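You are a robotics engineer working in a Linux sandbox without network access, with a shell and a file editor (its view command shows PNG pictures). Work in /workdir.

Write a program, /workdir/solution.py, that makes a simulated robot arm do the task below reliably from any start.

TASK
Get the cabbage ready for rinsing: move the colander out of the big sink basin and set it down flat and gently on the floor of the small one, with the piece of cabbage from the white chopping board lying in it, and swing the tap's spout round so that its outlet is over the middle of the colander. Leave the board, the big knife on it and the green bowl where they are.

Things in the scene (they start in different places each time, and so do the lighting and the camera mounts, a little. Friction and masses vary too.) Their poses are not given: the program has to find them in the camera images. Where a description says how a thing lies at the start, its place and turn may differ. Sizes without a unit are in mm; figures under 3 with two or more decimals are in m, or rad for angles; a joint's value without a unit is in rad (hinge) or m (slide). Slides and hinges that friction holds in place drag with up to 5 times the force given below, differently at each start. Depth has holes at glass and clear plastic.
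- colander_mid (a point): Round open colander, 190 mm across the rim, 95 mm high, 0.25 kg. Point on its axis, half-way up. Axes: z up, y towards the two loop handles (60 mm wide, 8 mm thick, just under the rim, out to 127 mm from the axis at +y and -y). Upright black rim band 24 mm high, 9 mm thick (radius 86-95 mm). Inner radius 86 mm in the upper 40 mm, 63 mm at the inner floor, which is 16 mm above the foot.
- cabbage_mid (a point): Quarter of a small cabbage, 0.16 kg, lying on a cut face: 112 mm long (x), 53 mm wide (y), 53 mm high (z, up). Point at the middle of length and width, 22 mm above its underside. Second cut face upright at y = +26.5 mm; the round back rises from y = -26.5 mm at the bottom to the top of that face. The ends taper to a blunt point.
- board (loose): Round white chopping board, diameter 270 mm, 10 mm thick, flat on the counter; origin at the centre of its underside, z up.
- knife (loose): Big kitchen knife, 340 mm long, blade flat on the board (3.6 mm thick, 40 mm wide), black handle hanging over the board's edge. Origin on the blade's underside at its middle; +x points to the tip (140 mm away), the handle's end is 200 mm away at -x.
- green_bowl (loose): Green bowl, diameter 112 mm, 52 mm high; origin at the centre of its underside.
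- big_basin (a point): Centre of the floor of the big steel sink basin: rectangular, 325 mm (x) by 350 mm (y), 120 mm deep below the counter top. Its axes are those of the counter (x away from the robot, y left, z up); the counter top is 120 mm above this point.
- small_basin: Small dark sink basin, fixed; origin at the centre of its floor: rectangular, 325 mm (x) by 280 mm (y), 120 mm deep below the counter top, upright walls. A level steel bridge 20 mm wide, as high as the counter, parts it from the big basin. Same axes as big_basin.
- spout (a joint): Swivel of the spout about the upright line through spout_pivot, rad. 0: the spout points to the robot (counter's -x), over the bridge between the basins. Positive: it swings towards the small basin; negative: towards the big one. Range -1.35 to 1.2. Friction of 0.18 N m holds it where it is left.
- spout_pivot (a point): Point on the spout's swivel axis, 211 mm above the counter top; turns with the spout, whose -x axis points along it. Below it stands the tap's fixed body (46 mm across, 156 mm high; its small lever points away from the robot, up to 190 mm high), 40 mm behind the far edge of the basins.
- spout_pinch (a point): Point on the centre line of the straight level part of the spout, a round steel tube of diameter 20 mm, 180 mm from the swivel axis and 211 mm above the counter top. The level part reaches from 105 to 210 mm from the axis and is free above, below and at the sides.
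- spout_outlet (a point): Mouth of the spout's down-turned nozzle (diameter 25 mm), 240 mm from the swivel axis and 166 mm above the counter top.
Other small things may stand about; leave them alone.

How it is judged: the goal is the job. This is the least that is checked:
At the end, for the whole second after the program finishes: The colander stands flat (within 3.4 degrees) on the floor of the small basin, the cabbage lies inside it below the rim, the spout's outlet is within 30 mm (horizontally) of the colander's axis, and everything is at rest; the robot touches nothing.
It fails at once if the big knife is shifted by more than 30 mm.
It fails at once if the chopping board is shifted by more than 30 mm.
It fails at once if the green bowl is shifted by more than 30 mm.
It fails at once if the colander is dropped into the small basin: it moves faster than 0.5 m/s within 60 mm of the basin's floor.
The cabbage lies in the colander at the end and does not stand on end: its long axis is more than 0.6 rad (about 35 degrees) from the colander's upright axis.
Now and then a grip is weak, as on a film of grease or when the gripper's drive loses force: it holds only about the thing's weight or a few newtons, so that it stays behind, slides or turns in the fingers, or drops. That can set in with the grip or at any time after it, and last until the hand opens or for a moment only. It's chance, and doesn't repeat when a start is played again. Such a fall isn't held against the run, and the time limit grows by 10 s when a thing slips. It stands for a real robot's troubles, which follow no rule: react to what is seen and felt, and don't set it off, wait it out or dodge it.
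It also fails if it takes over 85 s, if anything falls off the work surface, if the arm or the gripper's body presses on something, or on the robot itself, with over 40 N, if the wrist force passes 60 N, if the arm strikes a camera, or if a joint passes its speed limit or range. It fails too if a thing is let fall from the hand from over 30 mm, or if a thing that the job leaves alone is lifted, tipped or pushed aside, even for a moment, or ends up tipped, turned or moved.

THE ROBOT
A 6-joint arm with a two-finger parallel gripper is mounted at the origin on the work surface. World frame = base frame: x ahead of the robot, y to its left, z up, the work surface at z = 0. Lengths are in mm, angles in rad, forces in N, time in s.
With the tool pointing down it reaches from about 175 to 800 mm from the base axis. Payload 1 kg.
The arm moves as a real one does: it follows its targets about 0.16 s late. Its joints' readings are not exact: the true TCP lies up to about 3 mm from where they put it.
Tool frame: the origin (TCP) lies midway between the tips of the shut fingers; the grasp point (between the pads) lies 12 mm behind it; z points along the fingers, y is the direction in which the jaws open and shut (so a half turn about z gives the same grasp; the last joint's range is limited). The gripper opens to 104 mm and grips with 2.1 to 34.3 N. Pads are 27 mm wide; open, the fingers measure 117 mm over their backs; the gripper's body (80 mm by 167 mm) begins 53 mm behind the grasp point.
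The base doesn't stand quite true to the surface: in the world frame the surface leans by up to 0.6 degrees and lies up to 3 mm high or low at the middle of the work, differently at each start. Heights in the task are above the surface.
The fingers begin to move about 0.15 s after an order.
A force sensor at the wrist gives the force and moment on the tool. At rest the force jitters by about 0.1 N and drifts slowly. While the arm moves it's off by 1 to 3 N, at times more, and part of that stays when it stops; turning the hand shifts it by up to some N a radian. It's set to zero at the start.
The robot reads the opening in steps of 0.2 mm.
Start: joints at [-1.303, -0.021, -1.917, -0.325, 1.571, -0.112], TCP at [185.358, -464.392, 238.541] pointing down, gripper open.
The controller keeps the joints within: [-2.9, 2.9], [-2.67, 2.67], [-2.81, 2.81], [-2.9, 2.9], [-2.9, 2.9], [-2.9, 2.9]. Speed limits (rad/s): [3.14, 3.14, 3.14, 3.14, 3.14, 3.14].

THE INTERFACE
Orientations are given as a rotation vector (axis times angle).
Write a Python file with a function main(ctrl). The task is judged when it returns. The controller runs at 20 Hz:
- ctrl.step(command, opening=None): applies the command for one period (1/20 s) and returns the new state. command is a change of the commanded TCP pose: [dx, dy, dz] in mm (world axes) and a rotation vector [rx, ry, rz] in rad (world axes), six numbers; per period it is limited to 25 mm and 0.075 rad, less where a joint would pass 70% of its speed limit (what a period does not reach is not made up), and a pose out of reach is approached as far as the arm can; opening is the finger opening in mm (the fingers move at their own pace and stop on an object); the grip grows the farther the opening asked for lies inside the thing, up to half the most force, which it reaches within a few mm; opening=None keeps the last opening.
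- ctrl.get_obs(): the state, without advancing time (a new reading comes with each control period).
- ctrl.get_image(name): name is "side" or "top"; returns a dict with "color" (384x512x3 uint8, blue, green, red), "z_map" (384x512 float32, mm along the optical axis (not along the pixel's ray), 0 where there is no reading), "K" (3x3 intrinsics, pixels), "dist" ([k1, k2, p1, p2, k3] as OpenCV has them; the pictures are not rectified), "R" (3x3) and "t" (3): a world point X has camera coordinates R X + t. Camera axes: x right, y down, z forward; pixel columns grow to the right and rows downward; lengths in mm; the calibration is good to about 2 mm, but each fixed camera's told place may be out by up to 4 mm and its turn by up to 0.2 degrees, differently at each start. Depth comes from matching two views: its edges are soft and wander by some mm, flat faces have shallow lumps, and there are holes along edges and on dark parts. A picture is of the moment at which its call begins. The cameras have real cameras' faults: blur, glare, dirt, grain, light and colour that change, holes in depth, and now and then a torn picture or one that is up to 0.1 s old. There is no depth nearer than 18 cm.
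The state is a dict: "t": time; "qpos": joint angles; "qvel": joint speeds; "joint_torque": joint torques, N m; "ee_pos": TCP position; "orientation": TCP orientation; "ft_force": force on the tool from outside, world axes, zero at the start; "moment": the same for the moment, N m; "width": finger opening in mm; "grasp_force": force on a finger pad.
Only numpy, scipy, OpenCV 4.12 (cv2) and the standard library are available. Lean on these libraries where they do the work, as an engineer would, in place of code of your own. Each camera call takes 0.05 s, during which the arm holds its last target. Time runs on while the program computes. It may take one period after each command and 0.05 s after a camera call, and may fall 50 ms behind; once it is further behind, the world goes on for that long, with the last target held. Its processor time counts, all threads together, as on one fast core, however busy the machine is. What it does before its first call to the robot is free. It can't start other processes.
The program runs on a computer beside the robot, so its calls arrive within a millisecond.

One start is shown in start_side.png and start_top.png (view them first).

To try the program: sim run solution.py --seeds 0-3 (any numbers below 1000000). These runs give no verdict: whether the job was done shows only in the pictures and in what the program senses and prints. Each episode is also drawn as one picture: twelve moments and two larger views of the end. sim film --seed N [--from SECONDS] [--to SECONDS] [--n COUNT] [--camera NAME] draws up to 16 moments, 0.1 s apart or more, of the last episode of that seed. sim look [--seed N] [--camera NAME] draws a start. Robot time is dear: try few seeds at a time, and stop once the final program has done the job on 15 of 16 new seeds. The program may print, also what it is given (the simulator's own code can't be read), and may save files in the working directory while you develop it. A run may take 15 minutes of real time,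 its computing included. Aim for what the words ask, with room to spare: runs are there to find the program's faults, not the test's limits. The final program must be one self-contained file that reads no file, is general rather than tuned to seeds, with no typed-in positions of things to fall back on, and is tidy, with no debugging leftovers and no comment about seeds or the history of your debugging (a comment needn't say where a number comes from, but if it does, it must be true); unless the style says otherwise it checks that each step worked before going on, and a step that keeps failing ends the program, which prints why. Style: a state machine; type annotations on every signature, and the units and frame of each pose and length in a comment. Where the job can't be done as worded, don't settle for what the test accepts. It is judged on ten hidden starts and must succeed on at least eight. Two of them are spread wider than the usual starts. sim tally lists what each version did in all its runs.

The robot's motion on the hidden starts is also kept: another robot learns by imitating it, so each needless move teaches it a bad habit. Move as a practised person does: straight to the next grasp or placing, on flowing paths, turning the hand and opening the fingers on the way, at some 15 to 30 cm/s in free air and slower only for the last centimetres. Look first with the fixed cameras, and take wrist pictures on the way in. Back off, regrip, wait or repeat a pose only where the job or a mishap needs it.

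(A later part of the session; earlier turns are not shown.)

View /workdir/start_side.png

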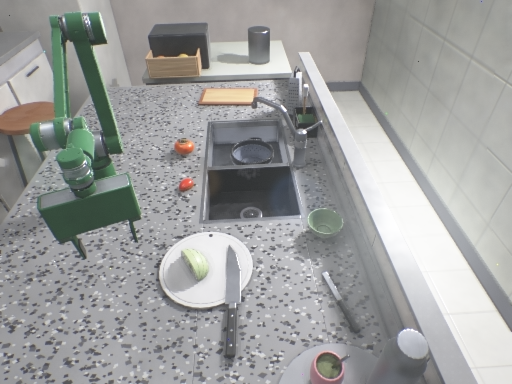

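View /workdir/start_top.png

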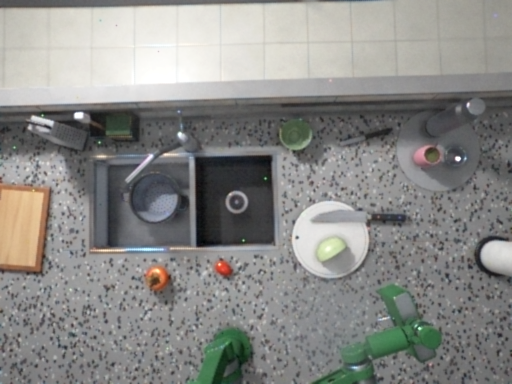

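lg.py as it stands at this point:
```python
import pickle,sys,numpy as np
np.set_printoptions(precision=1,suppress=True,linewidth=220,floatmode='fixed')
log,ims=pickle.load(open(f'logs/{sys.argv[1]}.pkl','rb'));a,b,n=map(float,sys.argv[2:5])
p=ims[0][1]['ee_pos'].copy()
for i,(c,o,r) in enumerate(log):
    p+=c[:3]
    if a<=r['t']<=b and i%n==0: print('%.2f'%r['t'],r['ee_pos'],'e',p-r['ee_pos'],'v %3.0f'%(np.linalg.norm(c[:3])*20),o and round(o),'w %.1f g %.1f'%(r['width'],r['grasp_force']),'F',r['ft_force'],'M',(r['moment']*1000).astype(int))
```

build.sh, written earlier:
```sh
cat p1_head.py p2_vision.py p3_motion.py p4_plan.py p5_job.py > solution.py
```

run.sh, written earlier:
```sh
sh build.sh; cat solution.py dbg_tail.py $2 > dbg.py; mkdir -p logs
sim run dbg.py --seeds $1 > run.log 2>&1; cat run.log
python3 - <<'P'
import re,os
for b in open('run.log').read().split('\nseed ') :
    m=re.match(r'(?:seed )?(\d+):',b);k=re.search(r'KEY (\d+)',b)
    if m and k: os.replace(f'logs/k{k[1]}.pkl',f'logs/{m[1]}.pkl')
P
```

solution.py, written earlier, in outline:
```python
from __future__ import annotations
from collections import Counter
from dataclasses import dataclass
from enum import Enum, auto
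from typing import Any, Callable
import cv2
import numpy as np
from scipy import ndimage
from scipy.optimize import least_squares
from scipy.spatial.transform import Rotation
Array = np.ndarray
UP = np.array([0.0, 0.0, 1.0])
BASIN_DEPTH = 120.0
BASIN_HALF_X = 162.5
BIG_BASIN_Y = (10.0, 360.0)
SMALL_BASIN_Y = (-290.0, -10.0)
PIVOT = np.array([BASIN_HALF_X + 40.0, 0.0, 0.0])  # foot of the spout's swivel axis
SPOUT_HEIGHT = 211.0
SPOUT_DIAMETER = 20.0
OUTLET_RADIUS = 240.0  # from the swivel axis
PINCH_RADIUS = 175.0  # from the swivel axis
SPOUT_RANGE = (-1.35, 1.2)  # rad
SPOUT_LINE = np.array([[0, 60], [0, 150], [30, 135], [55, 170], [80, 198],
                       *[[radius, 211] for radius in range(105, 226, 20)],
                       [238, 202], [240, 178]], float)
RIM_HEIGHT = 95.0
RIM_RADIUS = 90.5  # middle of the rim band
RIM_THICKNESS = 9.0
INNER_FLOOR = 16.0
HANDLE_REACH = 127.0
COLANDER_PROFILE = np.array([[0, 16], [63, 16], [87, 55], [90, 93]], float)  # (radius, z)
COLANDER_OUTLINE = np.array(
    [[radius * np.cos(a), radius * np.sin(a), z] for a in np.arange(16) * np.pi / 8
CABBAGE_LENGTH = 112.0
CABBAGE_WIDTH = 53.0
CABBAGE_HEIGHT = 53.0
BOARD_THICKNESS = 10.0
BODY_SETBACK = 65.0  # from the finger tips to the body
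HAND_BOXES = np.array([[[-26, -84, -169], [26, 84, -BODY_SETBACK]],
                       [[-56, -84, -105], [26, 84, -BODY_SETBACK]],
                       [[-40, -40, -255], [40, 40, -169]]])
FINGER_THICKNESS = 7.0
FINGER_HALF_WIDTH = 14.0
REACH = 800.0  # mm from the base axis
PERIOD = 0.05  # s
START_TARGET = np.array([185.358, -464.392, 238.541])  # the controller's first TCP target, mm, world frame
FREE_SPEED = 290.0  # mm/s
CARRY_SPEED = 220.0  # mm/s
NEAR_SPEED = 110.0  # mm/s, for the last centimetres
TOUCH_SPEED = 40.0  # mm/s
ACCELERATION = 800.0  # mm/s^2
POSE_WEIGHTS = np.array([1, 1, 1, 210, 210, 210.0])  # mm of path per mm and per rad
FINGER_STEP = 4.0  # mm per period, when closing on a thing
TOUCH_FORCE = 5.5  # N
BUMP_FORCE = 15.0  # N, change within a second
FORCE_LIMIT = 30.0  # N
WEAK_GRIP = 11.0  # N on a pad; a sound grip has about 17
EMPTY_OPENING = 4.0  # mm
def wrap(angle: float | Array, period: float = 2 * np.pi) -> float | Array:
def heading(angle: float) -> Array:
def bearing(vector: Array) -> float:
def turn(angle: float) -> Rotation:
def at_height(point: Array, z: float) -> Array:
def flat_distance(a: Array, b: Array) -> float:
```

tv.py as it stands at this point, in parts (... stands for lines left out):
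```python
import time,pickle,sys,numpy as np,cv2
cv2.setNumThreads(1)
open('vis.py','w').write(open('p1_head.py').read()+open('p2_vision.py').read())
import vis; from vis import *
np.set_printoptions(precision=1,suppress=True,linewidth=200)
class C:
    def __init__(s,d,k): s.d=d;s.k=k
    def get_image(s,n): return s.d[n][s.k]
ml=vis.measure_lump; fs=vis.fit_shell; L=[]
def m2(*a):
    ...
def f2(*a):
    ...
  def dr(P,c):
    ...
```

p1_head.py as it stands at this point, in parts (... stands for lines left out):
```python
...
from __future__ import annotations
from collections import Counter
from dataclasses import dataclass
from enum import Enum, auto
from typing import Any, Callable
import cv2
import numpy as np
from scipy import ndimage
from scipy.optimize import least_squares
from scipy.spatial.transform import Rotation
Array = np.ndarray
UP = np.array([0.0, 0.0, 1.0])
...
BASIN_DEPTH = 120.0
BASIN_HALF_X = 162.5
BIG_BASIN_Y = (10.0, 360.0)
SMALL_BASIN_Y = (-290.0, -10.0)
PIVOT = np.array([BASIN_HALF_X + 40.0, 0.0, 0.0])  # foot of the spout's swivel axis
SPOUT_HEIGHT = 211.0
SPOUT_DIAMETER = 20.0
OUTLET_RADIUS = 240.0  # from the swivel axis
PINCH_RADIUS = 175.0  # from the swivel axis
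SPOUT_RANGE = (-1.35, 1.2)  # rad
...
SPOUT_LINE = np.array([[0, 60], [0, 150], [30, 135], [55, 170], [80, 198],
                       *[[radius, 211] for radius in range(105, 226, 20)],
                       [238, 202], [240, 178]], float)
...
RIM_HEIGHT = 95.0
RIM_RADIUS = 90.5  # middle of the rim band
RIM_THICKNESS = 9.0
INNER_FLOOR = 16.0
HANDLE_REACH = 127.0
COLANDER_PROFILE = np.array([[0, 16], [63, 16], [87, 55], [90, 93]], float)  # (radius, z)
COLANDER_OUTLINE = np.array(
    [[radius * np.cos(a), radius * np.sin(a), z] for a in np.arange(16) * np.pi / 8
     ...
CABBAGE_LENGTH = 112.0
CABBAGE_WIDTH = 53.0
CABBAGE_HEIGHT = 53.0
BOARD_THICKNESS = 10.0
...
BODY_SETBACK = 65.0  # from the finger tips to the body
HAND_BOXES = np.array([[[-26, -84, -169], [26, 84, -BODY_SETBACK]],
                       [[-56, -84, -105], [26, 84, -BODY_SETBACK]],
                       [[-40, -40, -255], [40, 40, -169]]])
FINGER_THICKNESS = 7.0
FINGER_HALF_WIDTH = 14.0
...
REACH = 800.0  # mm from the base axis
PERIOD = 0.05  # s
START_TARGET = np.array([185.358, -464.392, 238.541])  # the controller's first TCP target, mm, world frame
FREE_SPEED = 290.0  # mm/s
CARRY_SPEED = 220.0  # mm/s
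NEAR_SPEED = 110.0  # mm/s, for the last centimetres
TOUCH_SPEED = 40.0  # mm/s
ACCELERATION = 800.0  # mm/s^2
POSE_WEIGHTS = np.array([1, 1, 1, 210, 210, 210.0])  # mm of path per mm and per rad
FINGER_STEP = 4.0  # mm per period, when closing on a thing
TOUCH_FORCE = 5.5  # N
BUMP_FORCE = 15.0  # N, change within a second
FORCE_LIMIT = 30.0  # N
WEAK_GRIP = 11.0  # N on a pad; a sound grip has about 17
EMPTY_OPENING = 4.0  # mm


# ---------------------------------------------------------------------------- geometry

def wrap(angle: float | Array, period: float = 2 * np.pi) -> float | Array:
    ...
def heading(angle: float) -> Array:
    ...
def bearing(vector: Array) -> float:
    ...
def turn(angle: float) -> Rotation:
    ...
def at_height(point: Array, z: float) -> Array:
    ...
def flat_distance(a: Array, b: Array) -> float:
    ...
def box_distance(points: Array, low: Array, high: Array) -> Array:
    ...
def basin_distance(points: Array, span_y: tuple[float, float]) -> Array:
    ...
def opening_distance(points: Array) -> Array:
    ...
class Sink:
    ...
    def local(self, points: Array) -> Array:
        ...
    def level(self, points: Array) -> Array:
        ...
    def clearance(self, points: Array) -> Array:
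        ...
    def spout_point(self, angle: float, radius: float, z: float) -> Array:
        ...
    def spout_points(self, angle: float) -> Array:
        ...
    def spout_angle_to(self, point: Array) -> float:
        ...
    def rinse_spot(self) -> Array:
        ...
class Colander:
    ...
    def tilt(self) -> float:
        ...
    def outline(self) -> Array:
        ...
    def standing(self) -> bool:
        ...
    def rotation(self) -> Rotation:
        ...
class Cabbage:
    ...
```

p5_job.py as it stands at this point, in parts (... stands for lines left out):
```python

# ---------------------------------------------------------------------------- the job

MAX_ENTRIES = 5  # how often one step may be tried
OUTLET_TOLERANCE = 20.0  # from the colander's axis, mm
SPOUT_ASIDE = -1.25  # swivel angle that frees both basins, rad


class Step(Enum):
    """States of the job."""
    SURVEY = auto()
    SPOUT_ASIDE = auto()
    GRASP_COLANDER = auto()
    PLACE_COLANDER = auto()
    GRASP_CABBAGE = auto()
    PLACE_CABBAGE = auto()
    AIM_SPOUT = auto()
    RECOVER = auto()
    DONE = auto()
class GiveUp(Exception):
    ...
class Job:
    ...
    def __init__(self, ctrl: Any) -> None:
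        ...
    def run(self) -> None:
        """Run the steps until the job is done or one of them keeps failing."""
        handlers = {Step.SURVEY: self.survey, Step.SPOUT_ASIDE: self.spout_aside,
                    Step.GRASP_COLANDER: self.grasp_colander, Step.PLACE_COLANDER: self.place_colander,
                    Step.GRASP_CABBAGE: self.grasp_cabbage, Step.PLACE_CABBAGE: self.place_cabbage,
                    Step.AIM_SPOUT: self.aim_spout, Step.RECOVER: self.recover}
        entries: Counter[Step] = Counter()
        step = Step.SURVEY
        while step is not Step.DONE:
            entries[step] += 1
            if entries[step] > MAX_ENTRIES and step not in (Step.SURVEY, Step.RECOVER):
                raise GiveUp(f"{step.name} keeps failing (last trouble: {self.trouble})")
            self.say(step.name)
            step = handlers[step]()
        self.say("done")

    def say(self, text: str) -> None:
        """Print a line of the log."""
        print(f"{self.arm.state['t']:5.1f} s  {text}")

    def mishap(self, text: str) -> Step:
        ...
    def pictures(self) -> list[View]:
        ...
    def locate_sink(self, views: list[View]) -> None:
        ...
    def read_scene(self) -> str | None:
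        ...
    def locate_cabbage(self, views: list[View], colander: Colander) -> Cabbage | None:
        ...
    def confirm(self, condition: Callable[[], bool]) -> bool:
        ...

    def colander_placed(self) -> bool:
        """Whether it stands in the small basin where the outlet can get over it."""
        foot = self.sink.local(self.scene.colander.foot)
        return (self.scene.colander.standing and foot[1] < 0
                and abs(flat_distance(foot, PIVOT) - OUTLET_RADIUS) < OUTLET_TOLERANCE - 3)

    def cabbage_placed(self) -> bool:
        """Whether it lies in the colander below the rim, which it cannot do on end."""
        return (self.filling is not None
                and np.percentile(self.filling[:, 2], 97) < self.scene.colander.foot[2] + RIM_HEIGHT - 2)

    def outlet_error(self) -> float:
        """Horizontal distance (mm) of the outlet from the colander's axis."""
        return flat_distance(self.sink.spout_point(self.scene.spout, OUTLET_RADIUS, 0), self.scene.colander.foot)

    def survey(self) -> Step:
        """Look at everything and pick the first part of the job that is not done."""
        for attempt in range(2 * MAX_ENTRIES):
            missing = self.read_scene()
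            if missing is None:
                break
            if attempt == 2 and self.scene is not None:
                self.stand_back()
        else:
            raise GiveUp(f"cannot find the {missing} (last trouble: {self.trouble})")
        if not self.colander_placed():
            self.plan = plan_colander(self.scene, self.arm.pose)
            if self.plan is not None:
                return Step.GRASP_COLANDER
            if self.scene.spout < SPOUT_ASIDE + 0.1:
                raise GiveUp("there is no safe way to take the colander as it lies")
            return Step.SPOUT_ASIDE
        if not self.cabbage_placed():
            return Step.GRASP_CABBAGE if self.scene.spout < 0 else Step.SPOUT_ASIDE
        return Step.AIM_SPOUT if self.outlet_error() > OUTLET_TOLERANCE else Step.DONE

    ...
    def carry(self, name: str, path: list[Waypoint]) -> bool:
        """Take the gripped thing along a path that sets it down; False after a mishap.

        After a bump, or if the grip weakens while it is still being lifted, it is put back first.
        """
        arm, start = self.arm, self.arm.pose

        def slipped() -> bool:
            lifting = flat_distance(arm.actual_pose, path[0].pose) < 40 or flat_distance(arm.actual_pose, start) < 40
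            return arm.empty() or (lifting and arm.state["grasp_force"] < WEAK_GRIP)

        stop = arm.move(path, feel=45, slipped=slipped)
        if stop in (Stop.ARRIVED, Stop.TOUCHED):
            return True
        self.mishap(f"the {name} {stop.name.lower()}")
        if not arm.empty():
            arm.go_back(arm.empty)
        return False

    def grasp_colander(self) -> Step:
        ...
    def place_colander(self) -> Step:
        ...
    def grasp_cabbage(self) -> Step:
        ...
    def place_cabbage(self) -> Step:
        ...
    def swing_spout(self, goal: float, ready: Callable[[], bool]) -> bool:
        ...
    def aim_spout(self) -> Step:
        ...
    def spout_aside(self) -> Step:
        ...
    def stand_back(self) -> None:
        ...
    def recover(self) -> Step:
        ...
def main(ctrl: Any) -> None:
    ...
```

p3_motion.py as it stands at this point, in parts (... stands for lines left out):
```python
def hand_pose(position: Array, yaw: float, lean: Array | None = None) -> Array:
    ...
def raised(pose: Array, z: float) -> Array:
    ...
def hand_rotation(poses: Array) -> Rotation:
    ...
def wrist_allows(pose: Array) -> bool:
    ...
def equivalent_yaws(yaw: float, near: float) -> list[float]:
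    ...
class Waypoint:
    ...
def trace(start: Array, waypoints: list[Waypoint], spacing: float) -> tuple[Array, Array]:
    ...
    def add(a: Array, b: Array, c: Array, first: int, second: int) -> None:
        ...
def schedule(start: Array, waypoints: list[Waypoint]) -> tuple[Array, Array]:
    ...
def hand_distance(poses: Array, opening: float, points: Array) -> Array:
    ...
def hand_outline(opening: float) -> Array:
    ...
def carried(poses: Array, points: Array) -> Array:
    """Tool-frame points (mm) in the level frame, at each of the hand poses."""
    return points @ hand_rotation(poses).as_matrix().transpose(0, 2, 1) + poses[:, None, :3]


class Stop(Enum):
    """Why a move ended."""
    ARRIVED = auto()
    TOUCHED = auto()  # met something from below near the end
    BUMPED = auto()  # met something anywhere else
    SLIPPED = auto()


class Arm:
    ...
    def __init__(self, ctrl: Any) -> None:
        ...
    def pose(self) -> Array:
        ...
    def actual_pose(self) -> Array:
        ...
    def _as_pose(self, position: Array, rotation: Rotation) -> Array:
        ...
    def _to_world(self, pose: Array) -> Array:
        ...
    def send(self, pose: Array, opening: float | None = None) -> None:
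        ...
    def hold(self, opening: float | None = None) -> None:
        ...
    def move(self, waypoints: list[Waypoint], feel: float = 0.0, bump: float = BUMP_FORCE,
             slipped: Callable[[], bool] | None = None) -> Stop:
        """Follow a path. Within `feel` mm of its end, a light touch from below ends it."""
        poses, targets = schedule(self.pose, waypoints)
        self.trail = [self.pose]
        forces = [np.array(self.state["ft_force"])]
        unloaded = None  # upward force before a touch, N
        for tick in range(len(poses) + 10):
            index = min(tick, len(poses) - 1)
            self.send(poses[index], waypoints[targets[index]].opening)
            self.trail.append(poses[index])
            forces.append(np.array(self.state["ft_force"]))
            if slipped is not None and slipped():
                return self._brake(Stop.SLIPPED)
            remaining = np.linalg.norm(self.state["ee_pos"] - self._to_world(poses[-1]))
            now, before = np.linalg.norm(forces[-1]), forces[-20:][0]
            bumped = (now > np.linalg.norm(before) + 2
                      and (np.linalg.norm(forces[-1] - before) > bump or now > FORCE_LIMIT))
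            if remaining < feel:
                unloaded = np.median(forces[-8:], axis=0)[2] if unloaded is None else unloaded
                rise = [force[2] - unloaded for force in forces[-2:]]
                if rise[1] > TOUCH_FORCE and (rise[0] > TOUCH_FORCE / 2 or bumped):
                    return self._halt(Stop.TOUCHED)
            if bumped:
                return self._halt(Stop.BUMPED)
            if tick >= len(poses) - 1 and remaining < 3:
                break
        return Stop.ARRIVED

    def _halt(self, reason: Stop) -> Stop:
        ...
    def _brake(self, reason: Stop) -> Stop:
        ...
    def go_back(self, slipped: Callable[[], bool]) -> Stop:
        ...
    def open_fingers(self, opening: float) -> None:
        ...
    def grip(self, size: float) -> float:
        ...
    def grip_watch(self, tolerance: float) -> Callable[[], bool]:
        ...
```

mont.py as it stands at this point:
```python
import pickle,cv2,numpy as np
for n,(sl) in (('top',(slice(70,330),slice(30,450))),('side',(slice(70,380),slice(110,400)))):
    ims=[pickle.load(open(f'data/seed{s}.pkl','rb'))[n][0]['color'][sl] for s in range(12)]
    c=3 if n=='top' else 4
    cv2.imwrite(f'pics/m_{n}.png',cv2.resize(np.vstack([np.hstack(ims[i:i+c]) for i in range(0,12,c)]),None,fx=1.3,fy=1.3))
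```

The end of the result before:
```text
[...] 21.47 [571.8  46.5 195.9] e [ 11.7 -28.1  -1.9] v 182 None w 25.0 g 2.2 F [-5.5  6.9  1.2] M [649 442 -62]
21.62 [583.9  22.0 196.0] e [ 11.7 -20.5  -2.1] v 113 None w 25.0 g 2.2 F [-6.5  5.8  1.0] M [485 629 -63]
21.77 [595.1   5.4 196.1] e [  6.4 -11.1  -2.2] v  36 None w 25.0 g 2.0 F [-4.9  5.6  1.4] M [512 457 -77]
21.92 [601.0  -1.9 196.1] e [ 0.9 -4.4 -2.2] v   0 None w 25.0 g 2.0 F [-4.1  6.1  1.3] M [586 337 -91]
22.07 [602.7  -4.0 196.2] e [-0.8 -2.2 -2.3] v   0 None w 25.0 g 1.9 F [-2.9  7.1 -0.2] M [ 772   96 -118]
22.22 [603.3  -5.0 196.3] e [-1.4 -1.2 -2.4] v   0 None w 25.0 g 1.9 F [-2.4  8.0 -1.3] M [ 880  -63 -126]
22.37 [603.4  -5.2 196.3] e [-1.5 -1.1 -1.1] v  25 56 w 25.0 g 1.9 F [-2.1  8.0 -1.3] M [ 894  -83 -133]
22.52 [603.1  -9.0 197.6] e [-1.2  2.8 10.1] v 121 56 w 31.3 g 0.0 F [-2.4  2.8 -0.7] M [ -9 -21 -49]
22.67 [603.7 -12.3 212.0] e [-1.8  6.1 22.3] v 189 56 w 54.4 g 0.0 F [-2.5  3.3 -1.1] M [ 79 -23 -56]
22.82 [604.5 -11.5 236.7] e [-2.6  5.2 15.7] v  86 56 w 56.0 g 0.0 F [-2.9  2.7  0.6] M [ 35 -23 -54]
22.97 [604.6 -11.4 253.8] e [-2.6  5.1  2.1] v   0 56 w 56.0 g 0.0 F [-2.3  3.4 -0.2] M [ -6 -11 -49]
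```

```bash
cd /workdir; cat > mk_drop.py <<'E'
import sys
what,y=sys.argv[1],float(sys.argv[2])
open('drop.py','w').write(f'''
_send=Arm.send; _carry=Job.carry; _st=dict(job=None,n=0,on=False)
def carry(s,name,path):
    _st['job']=s; _st['on']=name=={what!r} and _st['n']==0
    return _carry(s,name,path)
def send(s,pose,opening=None):
    if _st['on']:
        yy=_st['job'].sink.local(s.actual_pose[:3])[1]
        if _st['n'] or (yy<{y} if {what!r}=='colander' else yy>{y}):
            _st['n']+=1
            opening=({24 if what=='colander' else 64}) if _st['n']<5 else 0
            if _st['n']==5: _st['on']=False
    _send(s,pose,opening)
Arm.send=send; Job.carry=carry
''')
E
F="grep -v -e KEY -e printed"
python3 mk_drop.py colander 110; sh run.sh 14 drop.py | $F
python3 mk_drop.py colander 30; sh run.sh 15 drop.py | $F
python3 mk_drop.py cabbage -400; sh run.sh 16 drop.py | $F
```

```text
seed 14: ran (29.91 s, 0.81 s of it while the program computed)
  peaks (forces smoothed over 0.04 s; joint_speed as a share of its limit): {'wrist_N': 5.71, 'joint_speed': 0.43}
      0.0 s  SURVEY
          col [  38.  193. -120.] tilt 0.00 h 14 fill None spout -0.84 err 15 None
      0.0 s  GRASP_COLANDER
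      4.8 s  PLACE_COLANDER
      6.8 s  the colander slipped
      6.8 s  RECOVER
      8.7 s  SURVEY
          col [  18.   96. -108.] tilt 0.24 h 32 fill None spout -0.83 err 84 gap 13
      8.7 s  GRASP_COLANDER
     11.6 s  PLACE_COLANDER
     15.1 s  GRASP_CABBAGE
          col [  19. -153. -120.] tilt 0.00 h 50 fill None spout -0.83 err 331 gap 14
     18.6 s  PLACE_CABBAGE
     22.1 s  AIM_SPOUT
          col [  20. -153. -120.] tilt 0.00 h 50 fill (433, 70) spout -0.83 err 330 gap 14
     28.4 s  SURVEY
          col [  20. -152. -120.] tilt 0.00 h 46 fill (431, 71) spout 0.68 err 3 gap 14
     28.4 s  done
seed 14 drawn, picture: /workdir/pics/film_28_14.png
1 run
seed 15: ran (27.68 s, 0.33 s of it while the program computed)
  peaks (forces smoothed over 0.04 s; joint_speed as a share of its limit): {'wrist_N': 3.58, 'joint_speed': 0.46}
      0.0 s  SURVEY
          col [  32.  161. -120.] tilt 0.00 h -9 fill None spout -1.03 err 64 None
      0.0 s  GRASP_COLANDER
      4.6 s  PLACE_COLANDER
      6.7 s  the colander slipped
      6.7 s  RECOVER
      8.6 s  SURVEY
          col [  34. -109. -120.] tilt 0.00 h 78 fill None spout -1.03 err 317 gap 14
      8.6 s  GRASP_COLANDER
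     11.4 s  PLACE_COLANDER
     13.1 s  GRASP_CABBAGE
          col [  18. -141. -120.] tilt 0.00 h 55 fill None spout -1.03 err 352 gap 14
     16.7 s  PLACE_CABBAGE
     19.8 s  AIM_SPOUT
          col [  17. -142. -120.] tilt 0.00 h 57 fill (638, 67) spout -1.03 err 354 gap 14
     26.2 s  SURVEY
          col [  17. -142. -120.] tilt 0.00 h 57 fill (540, 66) spout 0.64 err 7 gap 14
     26.2 s  done
seed 15 drawn, picture: /workdir/pics/film_29_15.png
1 run
seed 16: ran (30.09 s, 0.44 s of it while the program computed)
  peaks (forces smoothed over 0.04 s; joint_speed as a share of its limit): {'wrist_N': 6.06, 'joint_speed': 0.44}
      0.0 s  SURVEY
          col [  33.  151. -120.] tilt 0.00 h 23 fill None spout -1.09 err 87 None
      0.0 s  GRASP_COLANDER
      4.7 s  PLACE_COLANDER
      8.5 s  GRASP_CABBAGE
          col [  16. -150. -120.] tilt 0.00 h 49 fill None spout -1.09 err 372 gap 14
     12.5 s  PLACE_CABBAGE
     14.8 s  the cabbage slipped
     14.8 s  RECOVER
     16.7 s  SURVEY
          col [  15. -149. -120.] tilt 0.00 h 47 fill None spout -1.09 err 369 gap 14
     16.7 s  GRASP_CABBAGE
          col [  15. -150. -120.] tilt 0.00 h 51 fill None spout -1.09 err 370 gap 14
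     19.3 s  PLACE_CABBAGE
     21.7 s  AIM_SPOUT
          col [  16. -149. -120.] tilt 0.00 h 49 fill (444, 67) spout -1.09 err 369 gap 14
     28.6 s  SURVEY
          col [  16. -149. -120.] tilt 0.00 h 47 fill (422, 69) spout 0.69 err 4 gap 14
     28.6 s  done
seed 16 drawn, picture: /workdir/pics/film_30_16.png
1 run
```

```bash
cd /workdir; F="grep -v -e KEY -e printed -e ^1.run"
python3 mk_drop.py colander 70; sh run.sh 17-18 drop.py | $F
python3 mk_drop.py colander -30; sh run.sh 19 drop.py | $F
python3 mk_drop.py cabbage -350; sh run.sh 20 drop.py | $F
python3 mk_drop.py cabbage -305; sh run.sh 21 drop.py | $F
cat > weak.py <<'E'

_send=Arm.send; _carry=Job.carry; _st=dict(seen=set(),on=False,z=0,aside=True)
def carry(s,name,path):
    _st['on']=name not in _st['seen']; _st['seen'].add(name); _st['z']=s.arm.pose[2]
    r=_carry(s,name,path); _st['on']=False; return r
def send(s,pose,opening=None):
    _send(s,pose,opening)
    if _st['on'] and s.actual_pose[2]>_st['z']+25: s.state=dict(s.state,grasp_force=6.0)
Arm.send=send; Job.carry=carry
_pc=plan_colander
def plan_colander(a,b):
    if _st['aside']: _st['aside']=False; return None
    return _pc(a,b)
E
sh run.sh 22 weak.py | $F
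```

```text
seed 17: ran (30.67 s, 1.17 s of it while the program computed)
  peaks (forces smoothed over 0.04 s; joint_speed as a share of its limit): {'wrist_N': 6.36, 'joint_speed': 0.44}
      0.0 s  SURVEY
          col [  13.  178. -120.] tilt 0.00 h 7 fill None spout -0.98 err 60 None
      0.0 s  GRASP_COLANDER
      4.8 s  PLACE_COLANDER
      6.8 s  the colander slipped
      6.8 s  RECOVER
      8.6 s  SURVEY
          col [  -9.  111. -108.] tilt 0.23 h -5 fill None spout -0.98 err 118 gap 14
      8.6 s  GRASP_COLANDER
     12.0 s  PLACE_COLANDER
     16.0 s  GRASP_CABBAGE
          col [  18. -151. -120.] tilt 0.00 h 47 fill None spout -0.98 err 355 gap 8
     19.4 s  PLACE_CABBAGE
     22.6 s  AIM_SPOUT
          col [  19. -151. -120.] tilt 0.00 h 45 fill (634, 69) spout -0.98 err 355 gap 8
     29.2 s  SURVEY
          col [  17. -152. -120.] tilt 0.00 h 47 fill (504, 68) spout 0.67 err 4 gap 8
     29.2 s  done
seed 18: ran (27.37 s, 0.52 s of it while the program computed)
  peaks (forces smoothed over 0.04 s; joint_speed as a share of its limit): {'wrist_N': 3.69, 'joint_speed': 0.47}
      0.0 s  SURVEY
          col [  55.  193. -120.] tilt 0.00 h 2 fill None spout -0.98 err 15 None
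      0.0 s  GRASP_COLANDER
      4.8 s  PLACE_COLANDER
      6.9 s  the colander slipped
      6.9 s  RECOVER
      8.7 s  SURVEY
          col [  65. -141. -120.] tilt 0.00 h -27 fill None spout -0.98 err 340 gap 14
      8.7 s  GRASP_COLANDER
     11.4 s  PLACE_COLANDER
     13.0 s  GRASP_CABBAGE
          col [  17. -148. -120.] tilt 0.00 h -48 fill None spout -0.98 err 350 gap 14
     16.4 s  PLACE_CABBAGE
     19.7 s  AIM_SPOUT
          col [  17. -149. -120.] tilt 0.00 h -48 fill (489, 68) spout -0.98 err 351 gap 14
     25.9 s  SURVEY
          col [  18. -148. -120.] tilt 0.00 h -46 fill (416, 70) spout 0.68 err 3 gap 14
     25.9 s  done
seed 17 drawn, picture: /workdir/pics/film_32_17.png
seed 18 drawn, picture: /workdir/pics/film_32_18.png
2 run
seed 19: ran (24.59 s, 0.39 s of it while the program computed)
  peaks (forces smoothed over 0.04 s; joint_speed as a share of its limit): {'wrist_N': 2.8, 'joint_speed': 0.48}
      0.0 s  SURVEY
          col [  19.  204. -120.] tilt 0.00 h 2 fill None spout -0.93 err 42 None
      0.0 s  GRASP_COLANDER
      4.8 s  PLACE_COLANDER
      7.5 s  the colander slipped
      7.5 s  RECOVER
      9.4 s  SURVEY
          col [  34. -167. -120.] tilt 0.00 h -67 fill None spout -0.93 err 360 gap 14
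      9.4 s  GRASP_CABBAGE
          col [  35. -168. -120.] tilt 0.00 h -65 fill None spout -0.93 err 362 gap 14
     13.4 s  PLACE_CABBAGE
     16.8 s  AIM_SPOUT
          col [  33. -168. -120.] tilt 0.00 h -68 fill (700, 67) spout -0.93 err 362 gap 14
     23.1 s  SURVEY
          col [  34. -169. -120.] tilt 0.00 h -70 fill (601, 68) spout 0.80 err 3 gap 14
     23.1 s  done
seed 19 drawn, picture: /workdir/pics/film_33_19.png
seed 20: ran (23.83 s, 0.53 s of it while the program computed)
  peaks (forces smoothed over 0.04 s; joint_speed as a share of its limit): {'wrist_N': 7.76, 'joint_speed': 0.44}
      0.0 s  SURVEY
          col [  23.  155. -120.] tilt 0.00 h 31 fill None spout -1.06 err 83 None
      0.0 s  GRASP_COLANDER
      4.7 s  PLACE_COLANDER
      8.4 s  GRASP_CABBAGE
          col [  16. -153. -120.] tilt 0.00 h 45 fill None spout -1.06 err 369 gap 14
     12.2 s  PLACE_CABBAGE
     14.2 s  the cabbage slipped
     14.2 s  RECOVER
     16.0 s  SURVEY
          col [   7. -148. -120.] tilt 0.00 h 46 fill (585, 71) spout -1.06 err 365 gap 14
     16.0 s  AIM_SPOUT
          col [   8. -148. -120.] tilt 0.00 h 46 fill (594, 71) spout -1.06 err 365 gap 14
     22.4 s  SURVEY
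          col [   8. -147. -120.] tilt 0.00 h 46 fill (506, 72) spout 0.63 err 6 gap 14
     22.4 s  done
seed 20 drawn, picture: /workdir/pics/film_34_20.png
seed 21: ran (25.24 s, 0.39 s of it while the program computed)
  peaks (forces smoothed over 0.04 s; joint_speed as a share of its limit): {'wrist_N': 6.1, 'joint_speed': 0.47}
      0.0 s  SURVEY
          col [  33.  223. -120.] tilt 0.00 h -24 fill None spout -0.88 err 42 None
      0.0 s  GRASP_COLANDER
      4.8 s  PLACE_COLANDER
      8.5 s  GRASP_CABBAGE
          col [  19. -149. -120.] tilt 0.00 h -48 fill None spout -0.88 err 335 gap 14
     13.1 s  PLACE_CABBAGE
     15.6 s  the cabbage slipped
     15.6 s  RECOVER
     17.4 s  SURVEY
          col [  14. -153. -120.] tilt 0.00 h -48 fill (500, 89) spout -0.87 err 339 gap 14
     17.4 s  AIM_SPOUT
          col [  13. -151. -120.] tilt 0.00 h -49 fill (530, 89) spout -0.87 err 337 gap 14
     23.8 s  SURVEY
          col [  16. -152. -120.] tilt 0.00 h -49 fill (508, 88) spout 0.69 err 3 gap 14
     23.8 s  done
seed 21 drawn, picture: /workdir/pics/film_35_21.png
seed 22: ran (46.78 s, 0.72 s of it while the program computed)
  peaks (forces smoothed over 0.04 s; joint_speed as a share of its limit): {'wrist_N': 6.27, 'joint_speed': 0.54}
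      0.0 s  SURVEY
          col [  25.  227. -120.] tilt 0.00 h 20 fill None spout -0.94 err 49 None
      0.0 s  SPOUT_ASIDE
      7.3 s  SURVEY
          col [  24.  225. -120.] tilt 0.00 h 25 fill None spout -1.24 err 99 None
      7.3 s  GRASP_COLANDER
     10.0 s  PLACE_COLANDER
     10.5 s  the colander slipped
     11.6 s  RECOVER
     13.7 s  SURVEY
          col [  25.  215. -120.] tilt 0.00 h 8 fill None spout -1.24 err 100 gap 14
     13.7 s  GRASP_COLANDER
     16.2 s  PLACE_COLANDER
     16.7 s  the colander slipped
     16.7 s  RECOVER
     18.6 s  SURVEY
          col [  23.  225. -120.] tilt 0.00 h 23 fill None spout -1.24 err 101 gap 14
     18.6 s  GRASP_COLANDER
     21.1 s  PLACE_COLANDER
     25.2 s  GRASP_CABBAGE
          col [  17. -152. -120.] tilt 0.00 h 49 fill None spout -1.24 err 394 gap 14
     28.8 s  PLACE_CABBAGE
     29.4 s  the cabbage slipped
     30.6 s  RECOVER
     32.5 s  SURVEY
          col [  17. -152. -120.] tilt 0.00 h 47 fill None spout -1.23 err 393 gap 14
     32.5 s  GRASP_CABBAGE
          col [  16. -152. -120.] tilt 0.00 h 49 fill None spout -1.23 err 393 gap 14
     35.0 s  PLACE_CABBAGE
     38.3 s  AIM_SPOUT
          col [  18. -152. -120.] tilt 0.00 h 47 fill (477, 69) spout -1.23 err 393 gap 14
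     45.3 s  SURVEY
          col [  18. -153. -120.] tilt 0.00 h 49 fill (465, 69) spout 0.69 err 0 gap 14
     45.3 s  done
seed 22 drawn, picture: /workdir/pics/film_36_22.png
```

```bash
cd /workdir; python3 lg.py 22 9.6 12.2 2; echo; python3 lg.py 22 15.7 17 1
```

View /workdir/pics/film_35_21.png

```text
9.62 [447.1 303.4 -50.3] e [-1.6  1.3 -3.0] v   0 11 w 42.2 g 0.0 F [-0.1  0.3  0.1] M [12  2  5]
9.72 [447.2 303.2 -50.4] e [-1.8  1.4 -2.9] v   0 3 w 19.8 g 0.0 F [-0.3  0.2  0.2] M [ 8 -1  4]
9.82 [447.0 304.2 -50.4] e [-1.6  0.5 -2.9] v   0 0.0 w 10.1 g 15.9 F [-0.8  2.2  0.8] M [354  32 200]
9.93 [448.1 302.5 -50.4] e [-2.6  2.2 -2.9] v   0 0.0 w 9.3 g 18.8 F [-1.0  0.3  0.7] M [ 17 168  48]
10.03 [448.5 301.8 -50.4] e [-3.1  2.8 -1.5] v  28 None w 9.1 g 17.4 F [ 0.4  0.3 -0.4] M [18 12 46]
10.12 [447.9 301.6 -50.4] e [-2.5  3.0  6.1] v 100 None w 7.3 g 17.5 F [ 1.8 -1.6 -1.0] M [-310  -30 -175]
10.22 [446.3 302.1 -46.5] e [-0.9  2.6 18.1] v 179 None w 7.3 g 17.2 F [-0.2  1.2 -3.4] M [  4 291 -32]
10.32 [446.6 301.9 -34.0] e [-1.1  2.7 27.4] v 220 None w 7.3 g 17.2 F [-0.5 -0.5 -2.5] M [  0 215  -3]
10.43 [447.4 302.0 -15.3] e [-1.9  2.7 19.6] v   0 None w 7.3 g 17.2 F [-0.8  0.3 -2.9] M [-27 261  -1]
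10.53 [448.7 302.7   0.2] e [-3.2  1.9  4.1] v   0 None w 7.3 g 17.2 F [-0.1  0.2 -1.2] M [  6 172   3]
10.62 [447.9 302.7   4.5] e [-2.4  2.0 -4.0] v  53 None w 7.3 g 17.2 F [-0.3 -0.0 -2.0] M [ -9 218   7]
10.72 [447.3 303.1   3.8] e [ -1.9   1.5 -14.9] v 135 None w 7.3 g 17.2 F [-0.3  0.0 -1.8] M [-17 254 -12]
10.82 [447.1 304.1  -3.4] e [ -1.6   0.6 -21.3] v 119 None w 7.3 g 17.2 F [-0.5  0.5 -1.5] M [ 14 220  -2]
10.93 [446.3 303.3 -15.8] e [ -0.8   1.4 -15.2] v  47 None w 7.3 g 17.2 F [-0.5 -0.2 -3.2] M [-37 222   1]
11.03 [445.6 302.7 -25.2] e [-0.1  2.0 -9.7] v  39 None w 7.3 g 17.2 F [-0.5  0.3 -2.9] M [-13 237  -1]
11.12 [446.0 302.7 -30.5] e [-0.5  2.0 -8.4] v  39 None w 7.3 g 17.2 F [-0.2  0.3 -2.3] M [-17 213  -6]
11.22 [446.7 303.0 -34.3] e [-1.2  1.7 -8.4] v  39 None w 7.3 g 17.2 F [-0.0  0.4 -2.3] M [ -9 209  -4]
11.32 [447.0 303.1 -38.2] e [-1.5  1.5 -8.5] v  39 None w 7.3 g 17.2 F [-0.2  0.3 -2.3] M [ -4 217   1]
11.43 [447.1 303.2 -42.1] e [-1.6  1.5 -8.5] v  39 None w 7.3 g 17.2 F [ 0.0  0.3 -2.3] M [ -8 215  -4]
11.53 [447.2 303.1 -46.0] e [-1.7  1.5 -7.3] v  20 None w 7.3 g 17.2 F [-0.2  0.1 -2.7] M [ -8 217   3]
11.62 [447.2 302.9 -49.0] e [-1.7  1.7 -4.3] v   0 32 w 7.3 g 17.2 F [-0.9  0.1 -2.0] M [-38 179   1]
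11.72 [447.6 303.6 -49.6] e [-2.1  1.1 -3.7] v   0 32 w 7.3 g 17.2 F [-0.2 -0.2 -0.9] M [-47 154 -25]
11.82 [448.8 303.4 -49.1] e [-3.3  1.2 -4.2] v   0 32 w 24.3 g 0.0 F [0.4 0.2 0.2] M [14  6 -1]
11.93 [448.9 303.1 -49.4] e [-3.4  1.6 -2.7] v  25 None w 31.3 g 0.0 F [-0.2  0.4  0.2] M [17  5  3]
12.03 [448.4 302.7 -49.6] e [-3.0  2.0  5.0] v  96 None w 32.2 g 0.0 F [-0.3  0.1 -0.6] M [ 0 26  1]
12.12 [448.2 302.3 -45.0] e [-2.8  2.3 15.8] v 174 None w 32.4 g 0.0 F [ 0.0  0.1 -0.3] M [18  0  0]

15.72 [447.6 319.0 -50.0] e [-2.8  3.0 -3.3] v   0 19 w 60.0 g 0.0 F [-0.4  0.5 -0.0] M [14 11  5]
15.78 [447.7 319.1 -50.2] e [-2.8  2.9 -3.2] v   0 15 w 60.0 g 0.0 F [-0.2  0.4 -0.1] M [0 2 2]
15.82 [447.5 319.4 -50.3] e [-2.7  2.6 -3.1] v   0 15 w 53.7 g 0.0 F [-0.4  0.3 -0.1] M [0 7 0]
15.88 [447.3 319.7 -50.3] e [-2.5  2.3 -3.0] v   0 11 w 42.2 g 0.0 F [-0.7  0.6  0.3] M [12 12 -7]
15.93 [447.1 320.0 -50.4] e [-2.3  2.0 -2.9] v   0 7 w 28.9 g 0.0 F [-0.4  0.6  0.3] M [11  8  0]
15.97 [446.9 320.2 -50.4] e [-2.1  1.8 -2.9] v   0 3 w 19.8 g 0.0 F [-0.4  0.2 -0.1] M [15 14 -4]
16.02 [446.8 320.4 -50.5] e [-1.9  1.6 -2.9] v   0 0.0 w 14.2 g 0.0 F [-0.4  0.5  0.2] M [13  6 -3]
16.07 [446.9 320.2 -50.5] e [-2.0  1.8 -2.8] v   0 0.0 w 10.1 g 16.5 F [-1.5 -0.5  1.7] M [-169  144 -134]
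16.12 [446.9 320.4 -50.5] e [-2.1  1.6 -2.9] v   0 0.0 w 10.0 g 17.1 F [-0.0  0.8 -0.4] M [ 43 -22  35]
16.18 [446.7 320.7 -50.5] e [-1.8  1.3 -2.9] v   0 0.0 w 10.0 g 17.0 F [-0.4  0.4  0.1] M [-3  4 -1]
16.23 [446.6 320.8 -50.5] e [-1.8  1.2 -1.5] v  27 None w 10.0 g 17.0 F [0.0 0.3 0.0] M [-10  11   3]
16.27 [446.6 320.8 -50.5] e [-1.8  1.2  1.0] v  51 None w 10.0 g 14.9 F [-0.6  0.4 -0.1] M [  0  45 -33]
16.32 [446.5 320.2 -50.5] e [-1.7  1.7  5.9] v  98 None w 9.8 g 13.0 F [-0.7  0.0 -0.5] M [-31  59 -79]
16.38 [446.9 319.4 -49.0] e [-2.1  2.6 11.3] v 136 None w 7.9 g 12.7 F [ 0.9 -1.4 -0.8] M [-267  -92 -252]
16.43 [445.7 322.0 -45.5] e [-0.8 -0.0 16.5] v 176 None w 7.5 g 12.7 F [-0.9  4.3 -1.5] M [579  73 268]
16.48 [445.0 322.4 -40.3] e [-0.2 -0.4 21.9] v 211 None w 7.3 g 12.7 F [-1.8  0.8 -1.5] M [18  7 -1]
16.52 [445.0 322.3 -33.5] e [-0.2 -0.3 26.0] v 217 None w 7.3 g 12.8 F [-0.5  0.8 -1.3] M [16 21  6]
16.57 [445.7 321.8 -24.8] e [-0.8  0.2 28.1] v 217 None w 5.8 g 0.0 F [-0.4  1.4 -0.6] M [26  9 21]
16.62 [446.5 321.7 -14.7] e [-1.7  0.3 18.1] v   0 None w 1.9 g 0.0 F [-0.4  1.1 -0.0] M [23 31  5]
16.68 [447.6 322.1  -5.4] e [-2.8 -0.1  8.7] v   0 None w 0.7 g 0.0 F [-0.3  1.2  0.8] M [35 -3  3]
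16.73 [447.8 322.1   0.4] e [-3.0 -0.2  2.9] v   0 None w 0.5 g 0.0 F [-0.7  0.9  1.2] M [13  6 -1]
16.77 [447.5 322.1   3.4] e [-2.6 -0.1 -0.1] v   0 26 w 0.5 g 0.0 F [-0.4  0.9  1.0] M [25 17  5]
16.82 [446.8 321.9   4.6] e [-2.0  0.1 -1.3] v   0 26 w 0.5 g 0.0 F [-0.3  0.9  0.1] M [18 14  5]
16.88 [446.3 321.9   5.1] e [-1.4  0.1 -1.8] v   0 26 w 0.5 g 0.0 F [-0.2  0.8  0.1] M [24 17  2]
16.93 [445.9 321.9   5.3] e [-1.0  0.1 -2.0] v   0 26 w 6.6 g 0.0 F [-0.3  0.7 -0.0] M [ 9 19 11]
16.98 [445.6 322.0   5.4] e [-0.7 -0.0 -2.1] v   0 26 w 17.5 g 0.0 F [-0.4  0.5 -0.1] M [23 23  3]
```

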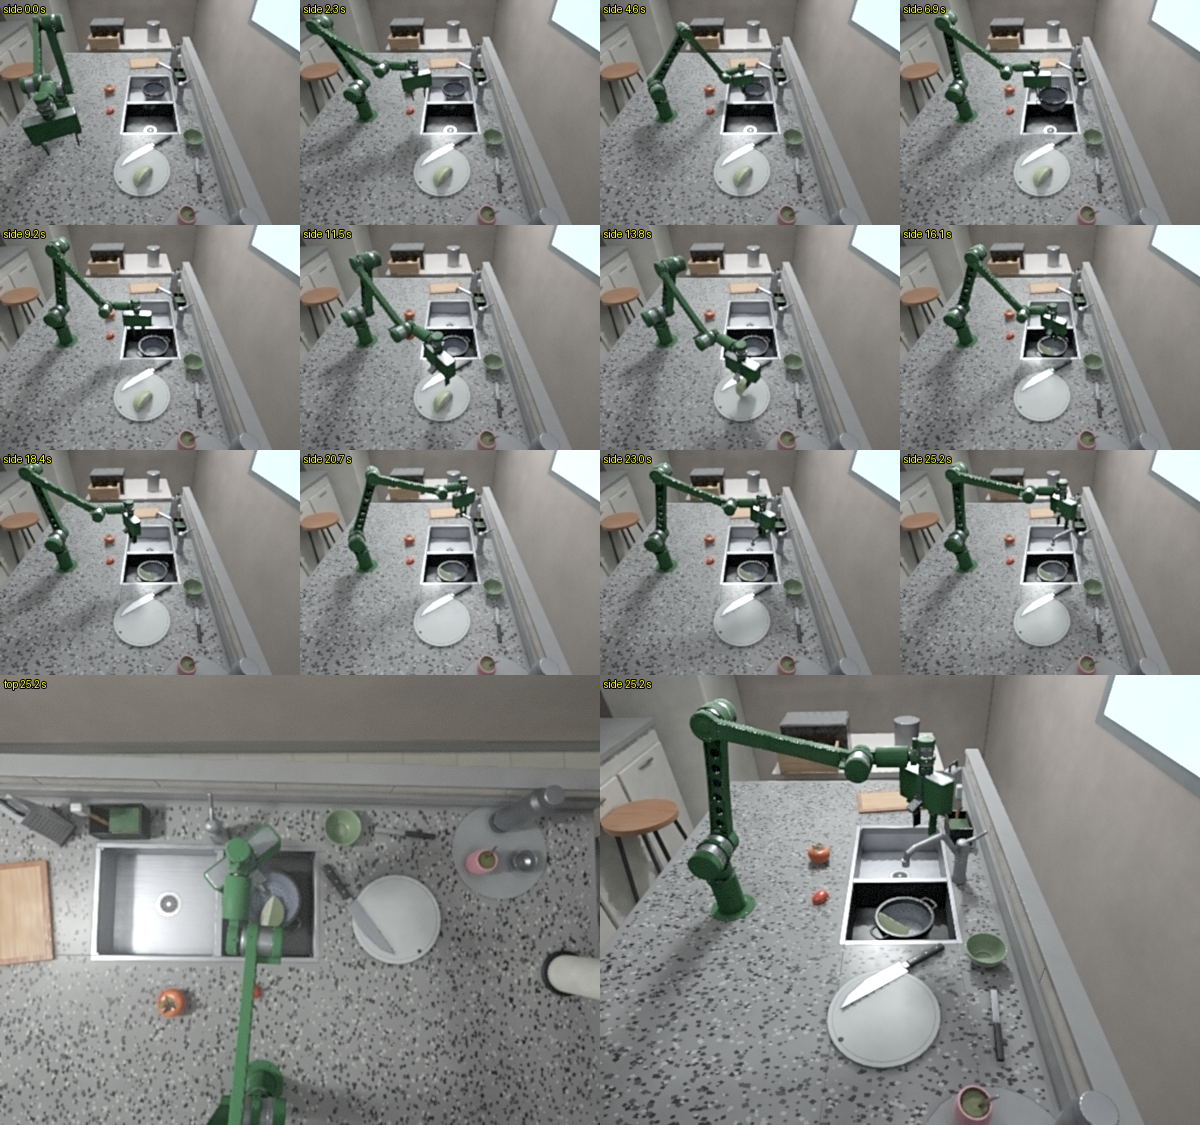

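```bash
cd /workdir; python3 - <<'E'
from ed import rep
rep('p1_head.py',"WEAK_GRIP = 11.0  # N on a pad; a sound grip has about 17","FULL_GRIP = 17.0  # N on a pad\nWEAK_GRIP = 11.0  # N on a pad")
rep('p5_job.py','''        arm, start = self.arm, self.arm.pose
''','''        arm, start = self.arm, self.arm.pose
        weak = max(WEAK_GRIP, 0.82 * min(arm.state["grasp_force"], FULL_GRIP))
''','''["grasp_force"] < WEAK_GRIP)''','''["grasp_force"] < weak)''')
rep('p3_motion.py','''                break
        return Stop.ARRIVED
''','''                break
        if remaining > 8:  # the controller did not follow, so start afresh from where the hand is
            self.sent_position = np.array(self.state["ee_pos"])
            self.sent_rotation = Rotation.from_rotvec(self.state["orientation"])
            return Stop.STALLED
        return Stop.ARRIVED
''','    SLIPPED = auto()\n','    SLIPPED = auto()\n    STALLED = auto()\n')
E
sh build.sh
cat > kin.py <<'E'
import pickle,glob,numpy as np
Q=[];P=[];G=[]
for f in glob.glob('logs/[0-9]*.pkl'):
    log,_=pickle.load(open(f,'rb'))
    if '/14' in f or '/17' in f: continue
    Q+=[r['qpos'] for c,o,r in log];P+=[r['ee_pos'] for c,o,r in log]
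    g=np.array([r['grasp_force'] for c,o,r in log if o is None and r['grasp_force']>5 and r['width']>30]);G.append(np.percentile(g,[0,50]).round(1))
Q=np.array(Q);P=np.array(P);print(Q.min(0).round(2),Q.max(0).round(2));print(np.array(G).T)
r=P[:,0]*np.cos(Q[:,0])+P[:,1]*np.sin(Q[:,0]);a=Q[:,1];b=Q[:,1]-Q[:,2]
A=np.c_[np.sin(a),np.cos(a),np.sin(b),np.cos(b),a*0+1]
for v in (r,P[:,2]): c=np.linalg.lstsq(A,v,rcond=None)[0];print(c.round(1),(A@c-v).std())
E
python3 kin.py
cat > syn.py <<'E'
import pickle,time,numpy as np
from solution import *
class C:
    def __init__(s,d): s.d=d
    def get_image(s,n): return s.d[n][0]
    def get_obs(s): return s.d['obs']
rng=np.random.default_rng(0);res=[]
for s in range(6):
  j=Job(C(pickle.load(open(f'data/seed{s}.pkl','rb'))));j.read_scene();sk=j.sink
  for i in range(30):
    while 1:
      f=np.array([rng.uniform(-40,66),rng.uniform(125,245),-120]);h=rng.uniform(-.9,.9)
      co=Colander(sk.level(f),UP,heading(sk.yaw+np.pi/2+h))
      if opening_distance(sk.local(co.outline)).max()<-2 and sk.local(co.outline)[:,1].min()>10: break
    sp=rng.uniform(-1.2,-.65);sc=Scene(sk,sp,co,j.scene.clutter);t=time.perf_counter();p=plan_colander(sc,j.arm.pose);t=time.perf_counter()-t
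    p2=p or plan_colander(Scene(sk,-1.25,co,j.scene.clutter),hand_pose(np.array([500,200,261]),-1.2))
    res.append((p.gap if p else -1,t))
    if not p or p.gap<8: print(s,f.round(),'h %.2f sp %.2f'%(h,sp),p and round(p.gap),p2 and round(p2.gap),'%.2f'%t)
r=np.array(res);print((r[:,0]<0).mean(),(r[:,0]<12).mean(),np.percentile(r[:,1],[50,90,100]))
E
OMP_NUM_THREADS=1 python3 syn.py
```

```text
[-1.3  -0.75 -2.72 -1.35  1.56 -1.8 ] [ 0.59  0.8  -1.06 -0.04  1.59  2.39]
[[15.9 15.8 15.6 15.6 16.2 16.8 16.9 16.9 15.6 16.7 16.9 16.7 15.9 16.8
  16.8 16.8 15.8 16.9 15.8 16.9 15.8]
 [15.9 15.8 15.6 15.6 16.2 16.8 16.9 16.9 15.6 16.7 16.9 16.7 15.9 16.8
  16.8 16.8 15.8 16.9 15.9 16.9 15.8]]
[353.1   0.8 362.    2.1 161.6] 1.065907486072627
[  0.7 352.9  -0.5 364.2   3. ] 0.8330153554515336
0 [ -28.  212. -120.] h 0.77 sp -0.67 8 8 0.51
0 [ -36.  213. -120.] h 0.21 sp -1.18 8 8 0.34
0 [ -33.  166. -120.] h -0.13 sp -0.67 8 8 0.22
1 [  53.  182. -120.] h 0.74 sp -0.78 None 14 0.25
1 [  49.  171. -120.] h -0.31 sp -0.65 None 14 0.09
0.011111111111111112 0.06666666666666667 [0.026702   0.19749373 0.54236377]
```

```bash
cd /workdir; python3 - <<'E'
from ed import rep
rep('p5_job.py','''        if not self.colander_placed():
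            self.plan''','''        if self.scene.colander.tilt > MAX_LEAN:
            raise GiveUp("the colander has fallen over too far for the hand to take it")
        if not self.colander_placed():
            self.plan''','''SPOUT_ASIDE = -1.25  # swivel angle that frees both basins, rad
''','''SPOUT_ASIDE = -1.25  # swivel angle that frees both basins, rad
MAX_LEAN = 1.3  # of the hand from the vertical, rad
''','''        self.say("done")''','''        self.say(f"done: the colander stands in the small basin, the cabbage's top is "
                 f"{self.headroom():.0f} mm below the rim, the outlet {self.outlet_error():.0f} mm off its axis")''',
'''    def cabbage_placed(self) -> bool:
        """Whether it lies in the colander below the rim, which it cannot do on end."""
        return (self.filling is not None
                and np.percentile(self.filling[:, 2], 97) < self.scene.colander.foot[2] + RIM_HEIGHT - 2)
''','''    def headroom(self) -> float:
        """How far (mm) the top of what lies in the colander is below the rim."""
        return float(self.scene.colander.foot[2] + RIM_HEIGHT - np.percentile(self.filling[:, 2], 97))

    def cabbage_placed(self) -> bool:
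        """Whether it lies in the colander below the rim, which it cannot do on end."""
        return self.filling is not None and self.headroom() > 2
''','''        print(f"{self.arm.state['t']:5.1f} s  {text}")''','''        print(f"{self.arm.ctrl.get_obs()['t']:5.1f} s  {text}")''')
E
sed -i "s/({24 if what=='colander' else 64}) if _st\['n'\]<5/({12 if what=='colander' else 52}) if _st['n']<9/; s/_st\['n'\]==5/_st['n']==9/" mk_drop.py
F="grep -v -e KEY -e printed -e ^1.run"
python3 mk_drop.py colander 140; sh run.sh 23 drop.py | $F
python3 mk_drop.py colander 85; sh run.sh 24 drop.py | $F
python3 mk_drop.py colander 45; sh run.sh 25 drop.py | $F
python3 mk_drop.py cabbage -385; sh run.sh 26 drop.py | $F
```

```text
seed 23: ran (25.3 s, 0.45 s of it while the program computed)
  peaks (forces smoothed over 0.04 s; joint_speed as a share of its limit): {'wrist_N': 8.23, 'joint_speed': 0.44}
      0.0 s  SURVEY
          col [  36.  217. -120.] tilt 0.00 h -15 fill None spout -0.86 err 37 None
      0.4 s  GRASP_COLANDER
      4.9 s  PLACE_COLANDER
      8.7 s  GRASP_CABBAGE
          col [  17. -157. -120.] tilt 0.00 h -54 fill None spout -0.86 err 341 gap 14
     12.7 s  PLACE_CABBAGE
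     16.0 s  AIM_SPOUT
          col [  14. -158. -120.] tilt 0.00 h -56 fill (583, 66) spout -0.86 err 342 gap 14
     21.7 s  the spout is stuck
     21.7 s  RECOVER
     23.8 s  SURVEY
          col [  17. -159. -120.] tilt 0.00 h -59 fill (513, 71) spout 0.68 err 8 gap 14
     24.0 s  done: the colander stands in the small basin, the cabbage's top is 24 mm below the rim, the outlet 8 mm off its axis
seed 23 drawn, picture: /workdir/pics/film_37_23.png
seed 24: ran (22.48 s, 0.33 s of it while the program computed)
  peaks (forces smoothed over 0.04 s; joint_speed as a share of its limit): {'wrist_N': 5.39, 'joint_speed': 0.49}
      0.0 s  SURVEY
          col [  31.  194. -120.] tilt 0.00 h -26 fill None spout -0.82 err 20 None
      0.3 s  GRASP_COLANDER
      4.7 s  PLACE_COLANDER
      8.4 s  GRASP_CABBAGE
          col [  16. -145. -120.] tilt 0.00 h -44 fill None spout -0.82 err 321 gap 14
     11.7 s  PLACE_CABBAGE
     15.0 s  AIM_SPOUT
          col [  16. -144. -120.] tilt 0.00 h -43 fill (465, 68) spout -0.82 err 321 gap 14
     21.0 s  SURVEY
          col [  16. -146. -120.] tilt 0.00 h -46 fill (406, 69) spout 0.65 err 5 gap 14
     21.2 s  done: the colander stands in the small basin, the cabbage's top is 26 mm below the rim, the outlet 5 mm off its axis
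seed 24 drawn, picture: /workdir/pics/film_38_24.png
seed 25: ran (28.36 s, 0.56 s of it while the program computed)
  peaks (forces smoothed over 0.04 s; joint_speed as a share of its limit): {'wrist_N': 6.49, 'joint_speed': 0.43}
      0.0 s  SURVEY
          col [   1.  163. -120.] tilt 0.00 h 18 fill None spout -1.06 err 95 None
      0.3 s  GRASP_COLANDER
      4.6 s  PLACE_COLANDER
      4.9 s  the colander slipped
      5.1 s  RECOVER
      7.2 s  SURVEY
          col [  -0.  162. -120.] tilt 0.00 h 18 fill None spout -1.06 err 97 gap 14
      7.4 s  GRASP_COLANDER
      9.7 s  PLACE_COLANDER
     12.0 s  the colander slipped
     12.0 s  RECOVER
     13.9 s  SURVEY
          col [ -31. -104. -120.] tilt 0.00 h 59 fill None spout -1.06 err 334 gap 14
     14.1 s  GRASP_CABBAGE
          col [ -32. -103. -120.] tilt 0.00 h 57 fill None spout -1.06 err 334 gap 14
     17.2 s  PLACE_CABBAGE
     20.8 s  AIM_SPOUT
          col [ -32. -104. -120.] tilt 0.00 h 59 fill (566, 69) spout -1.06 err 334 gap 14
     26.9 s  SURVEY
          col [ -32. -104. -120.] tilt 0.00 h 61 fill (582, 69) spout 0.41 err 17 gap 14
     27.0 s  done: the colander stands in the small basin, the cabbage's top is 26 mm below the rim, the outlet 17 mm off its axis
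seed 25 drawn, picture: /workdir/pics/film_39_25.png
seed 26: ran (17.5 s, 0.3 s of it while the program computed)
  peaks (forces smoothed over 0.04 s; joint_speed as a share of its limit): {'wrist_N': 3.2, 'joint_speed': 0.32}
      0.0 s  SURVEY
          col [  46.  192. -120.] tilt 0.00 h -21 fill None spout -0.97 err 22 None
      0.3 s  GRASP_COLANDER
      4.6 s  PLACE_COLANDER
      8.2 s  GRASP_CABBAGE
          col [  18. -149. -120.] tilt 0.00 h -47 fill None spout -0.97 err 351 gap 14
     11.9 s  PLACE_CABBAGE
     14.3 s  the cabbage slipped
     14.3 s  RECOVER
     16.0 s  SURVEY
          col [  11. -130. -120.] tilt 0.00 h -54 fill None spout -0.97 err 333 gap 14
     16.2 s  GRASP_CABBAGE
    Giving up: there is no room for the hand where the cabbage lies
seed 26 drawn, picture: /workdir/pics/film_40_26.png
```

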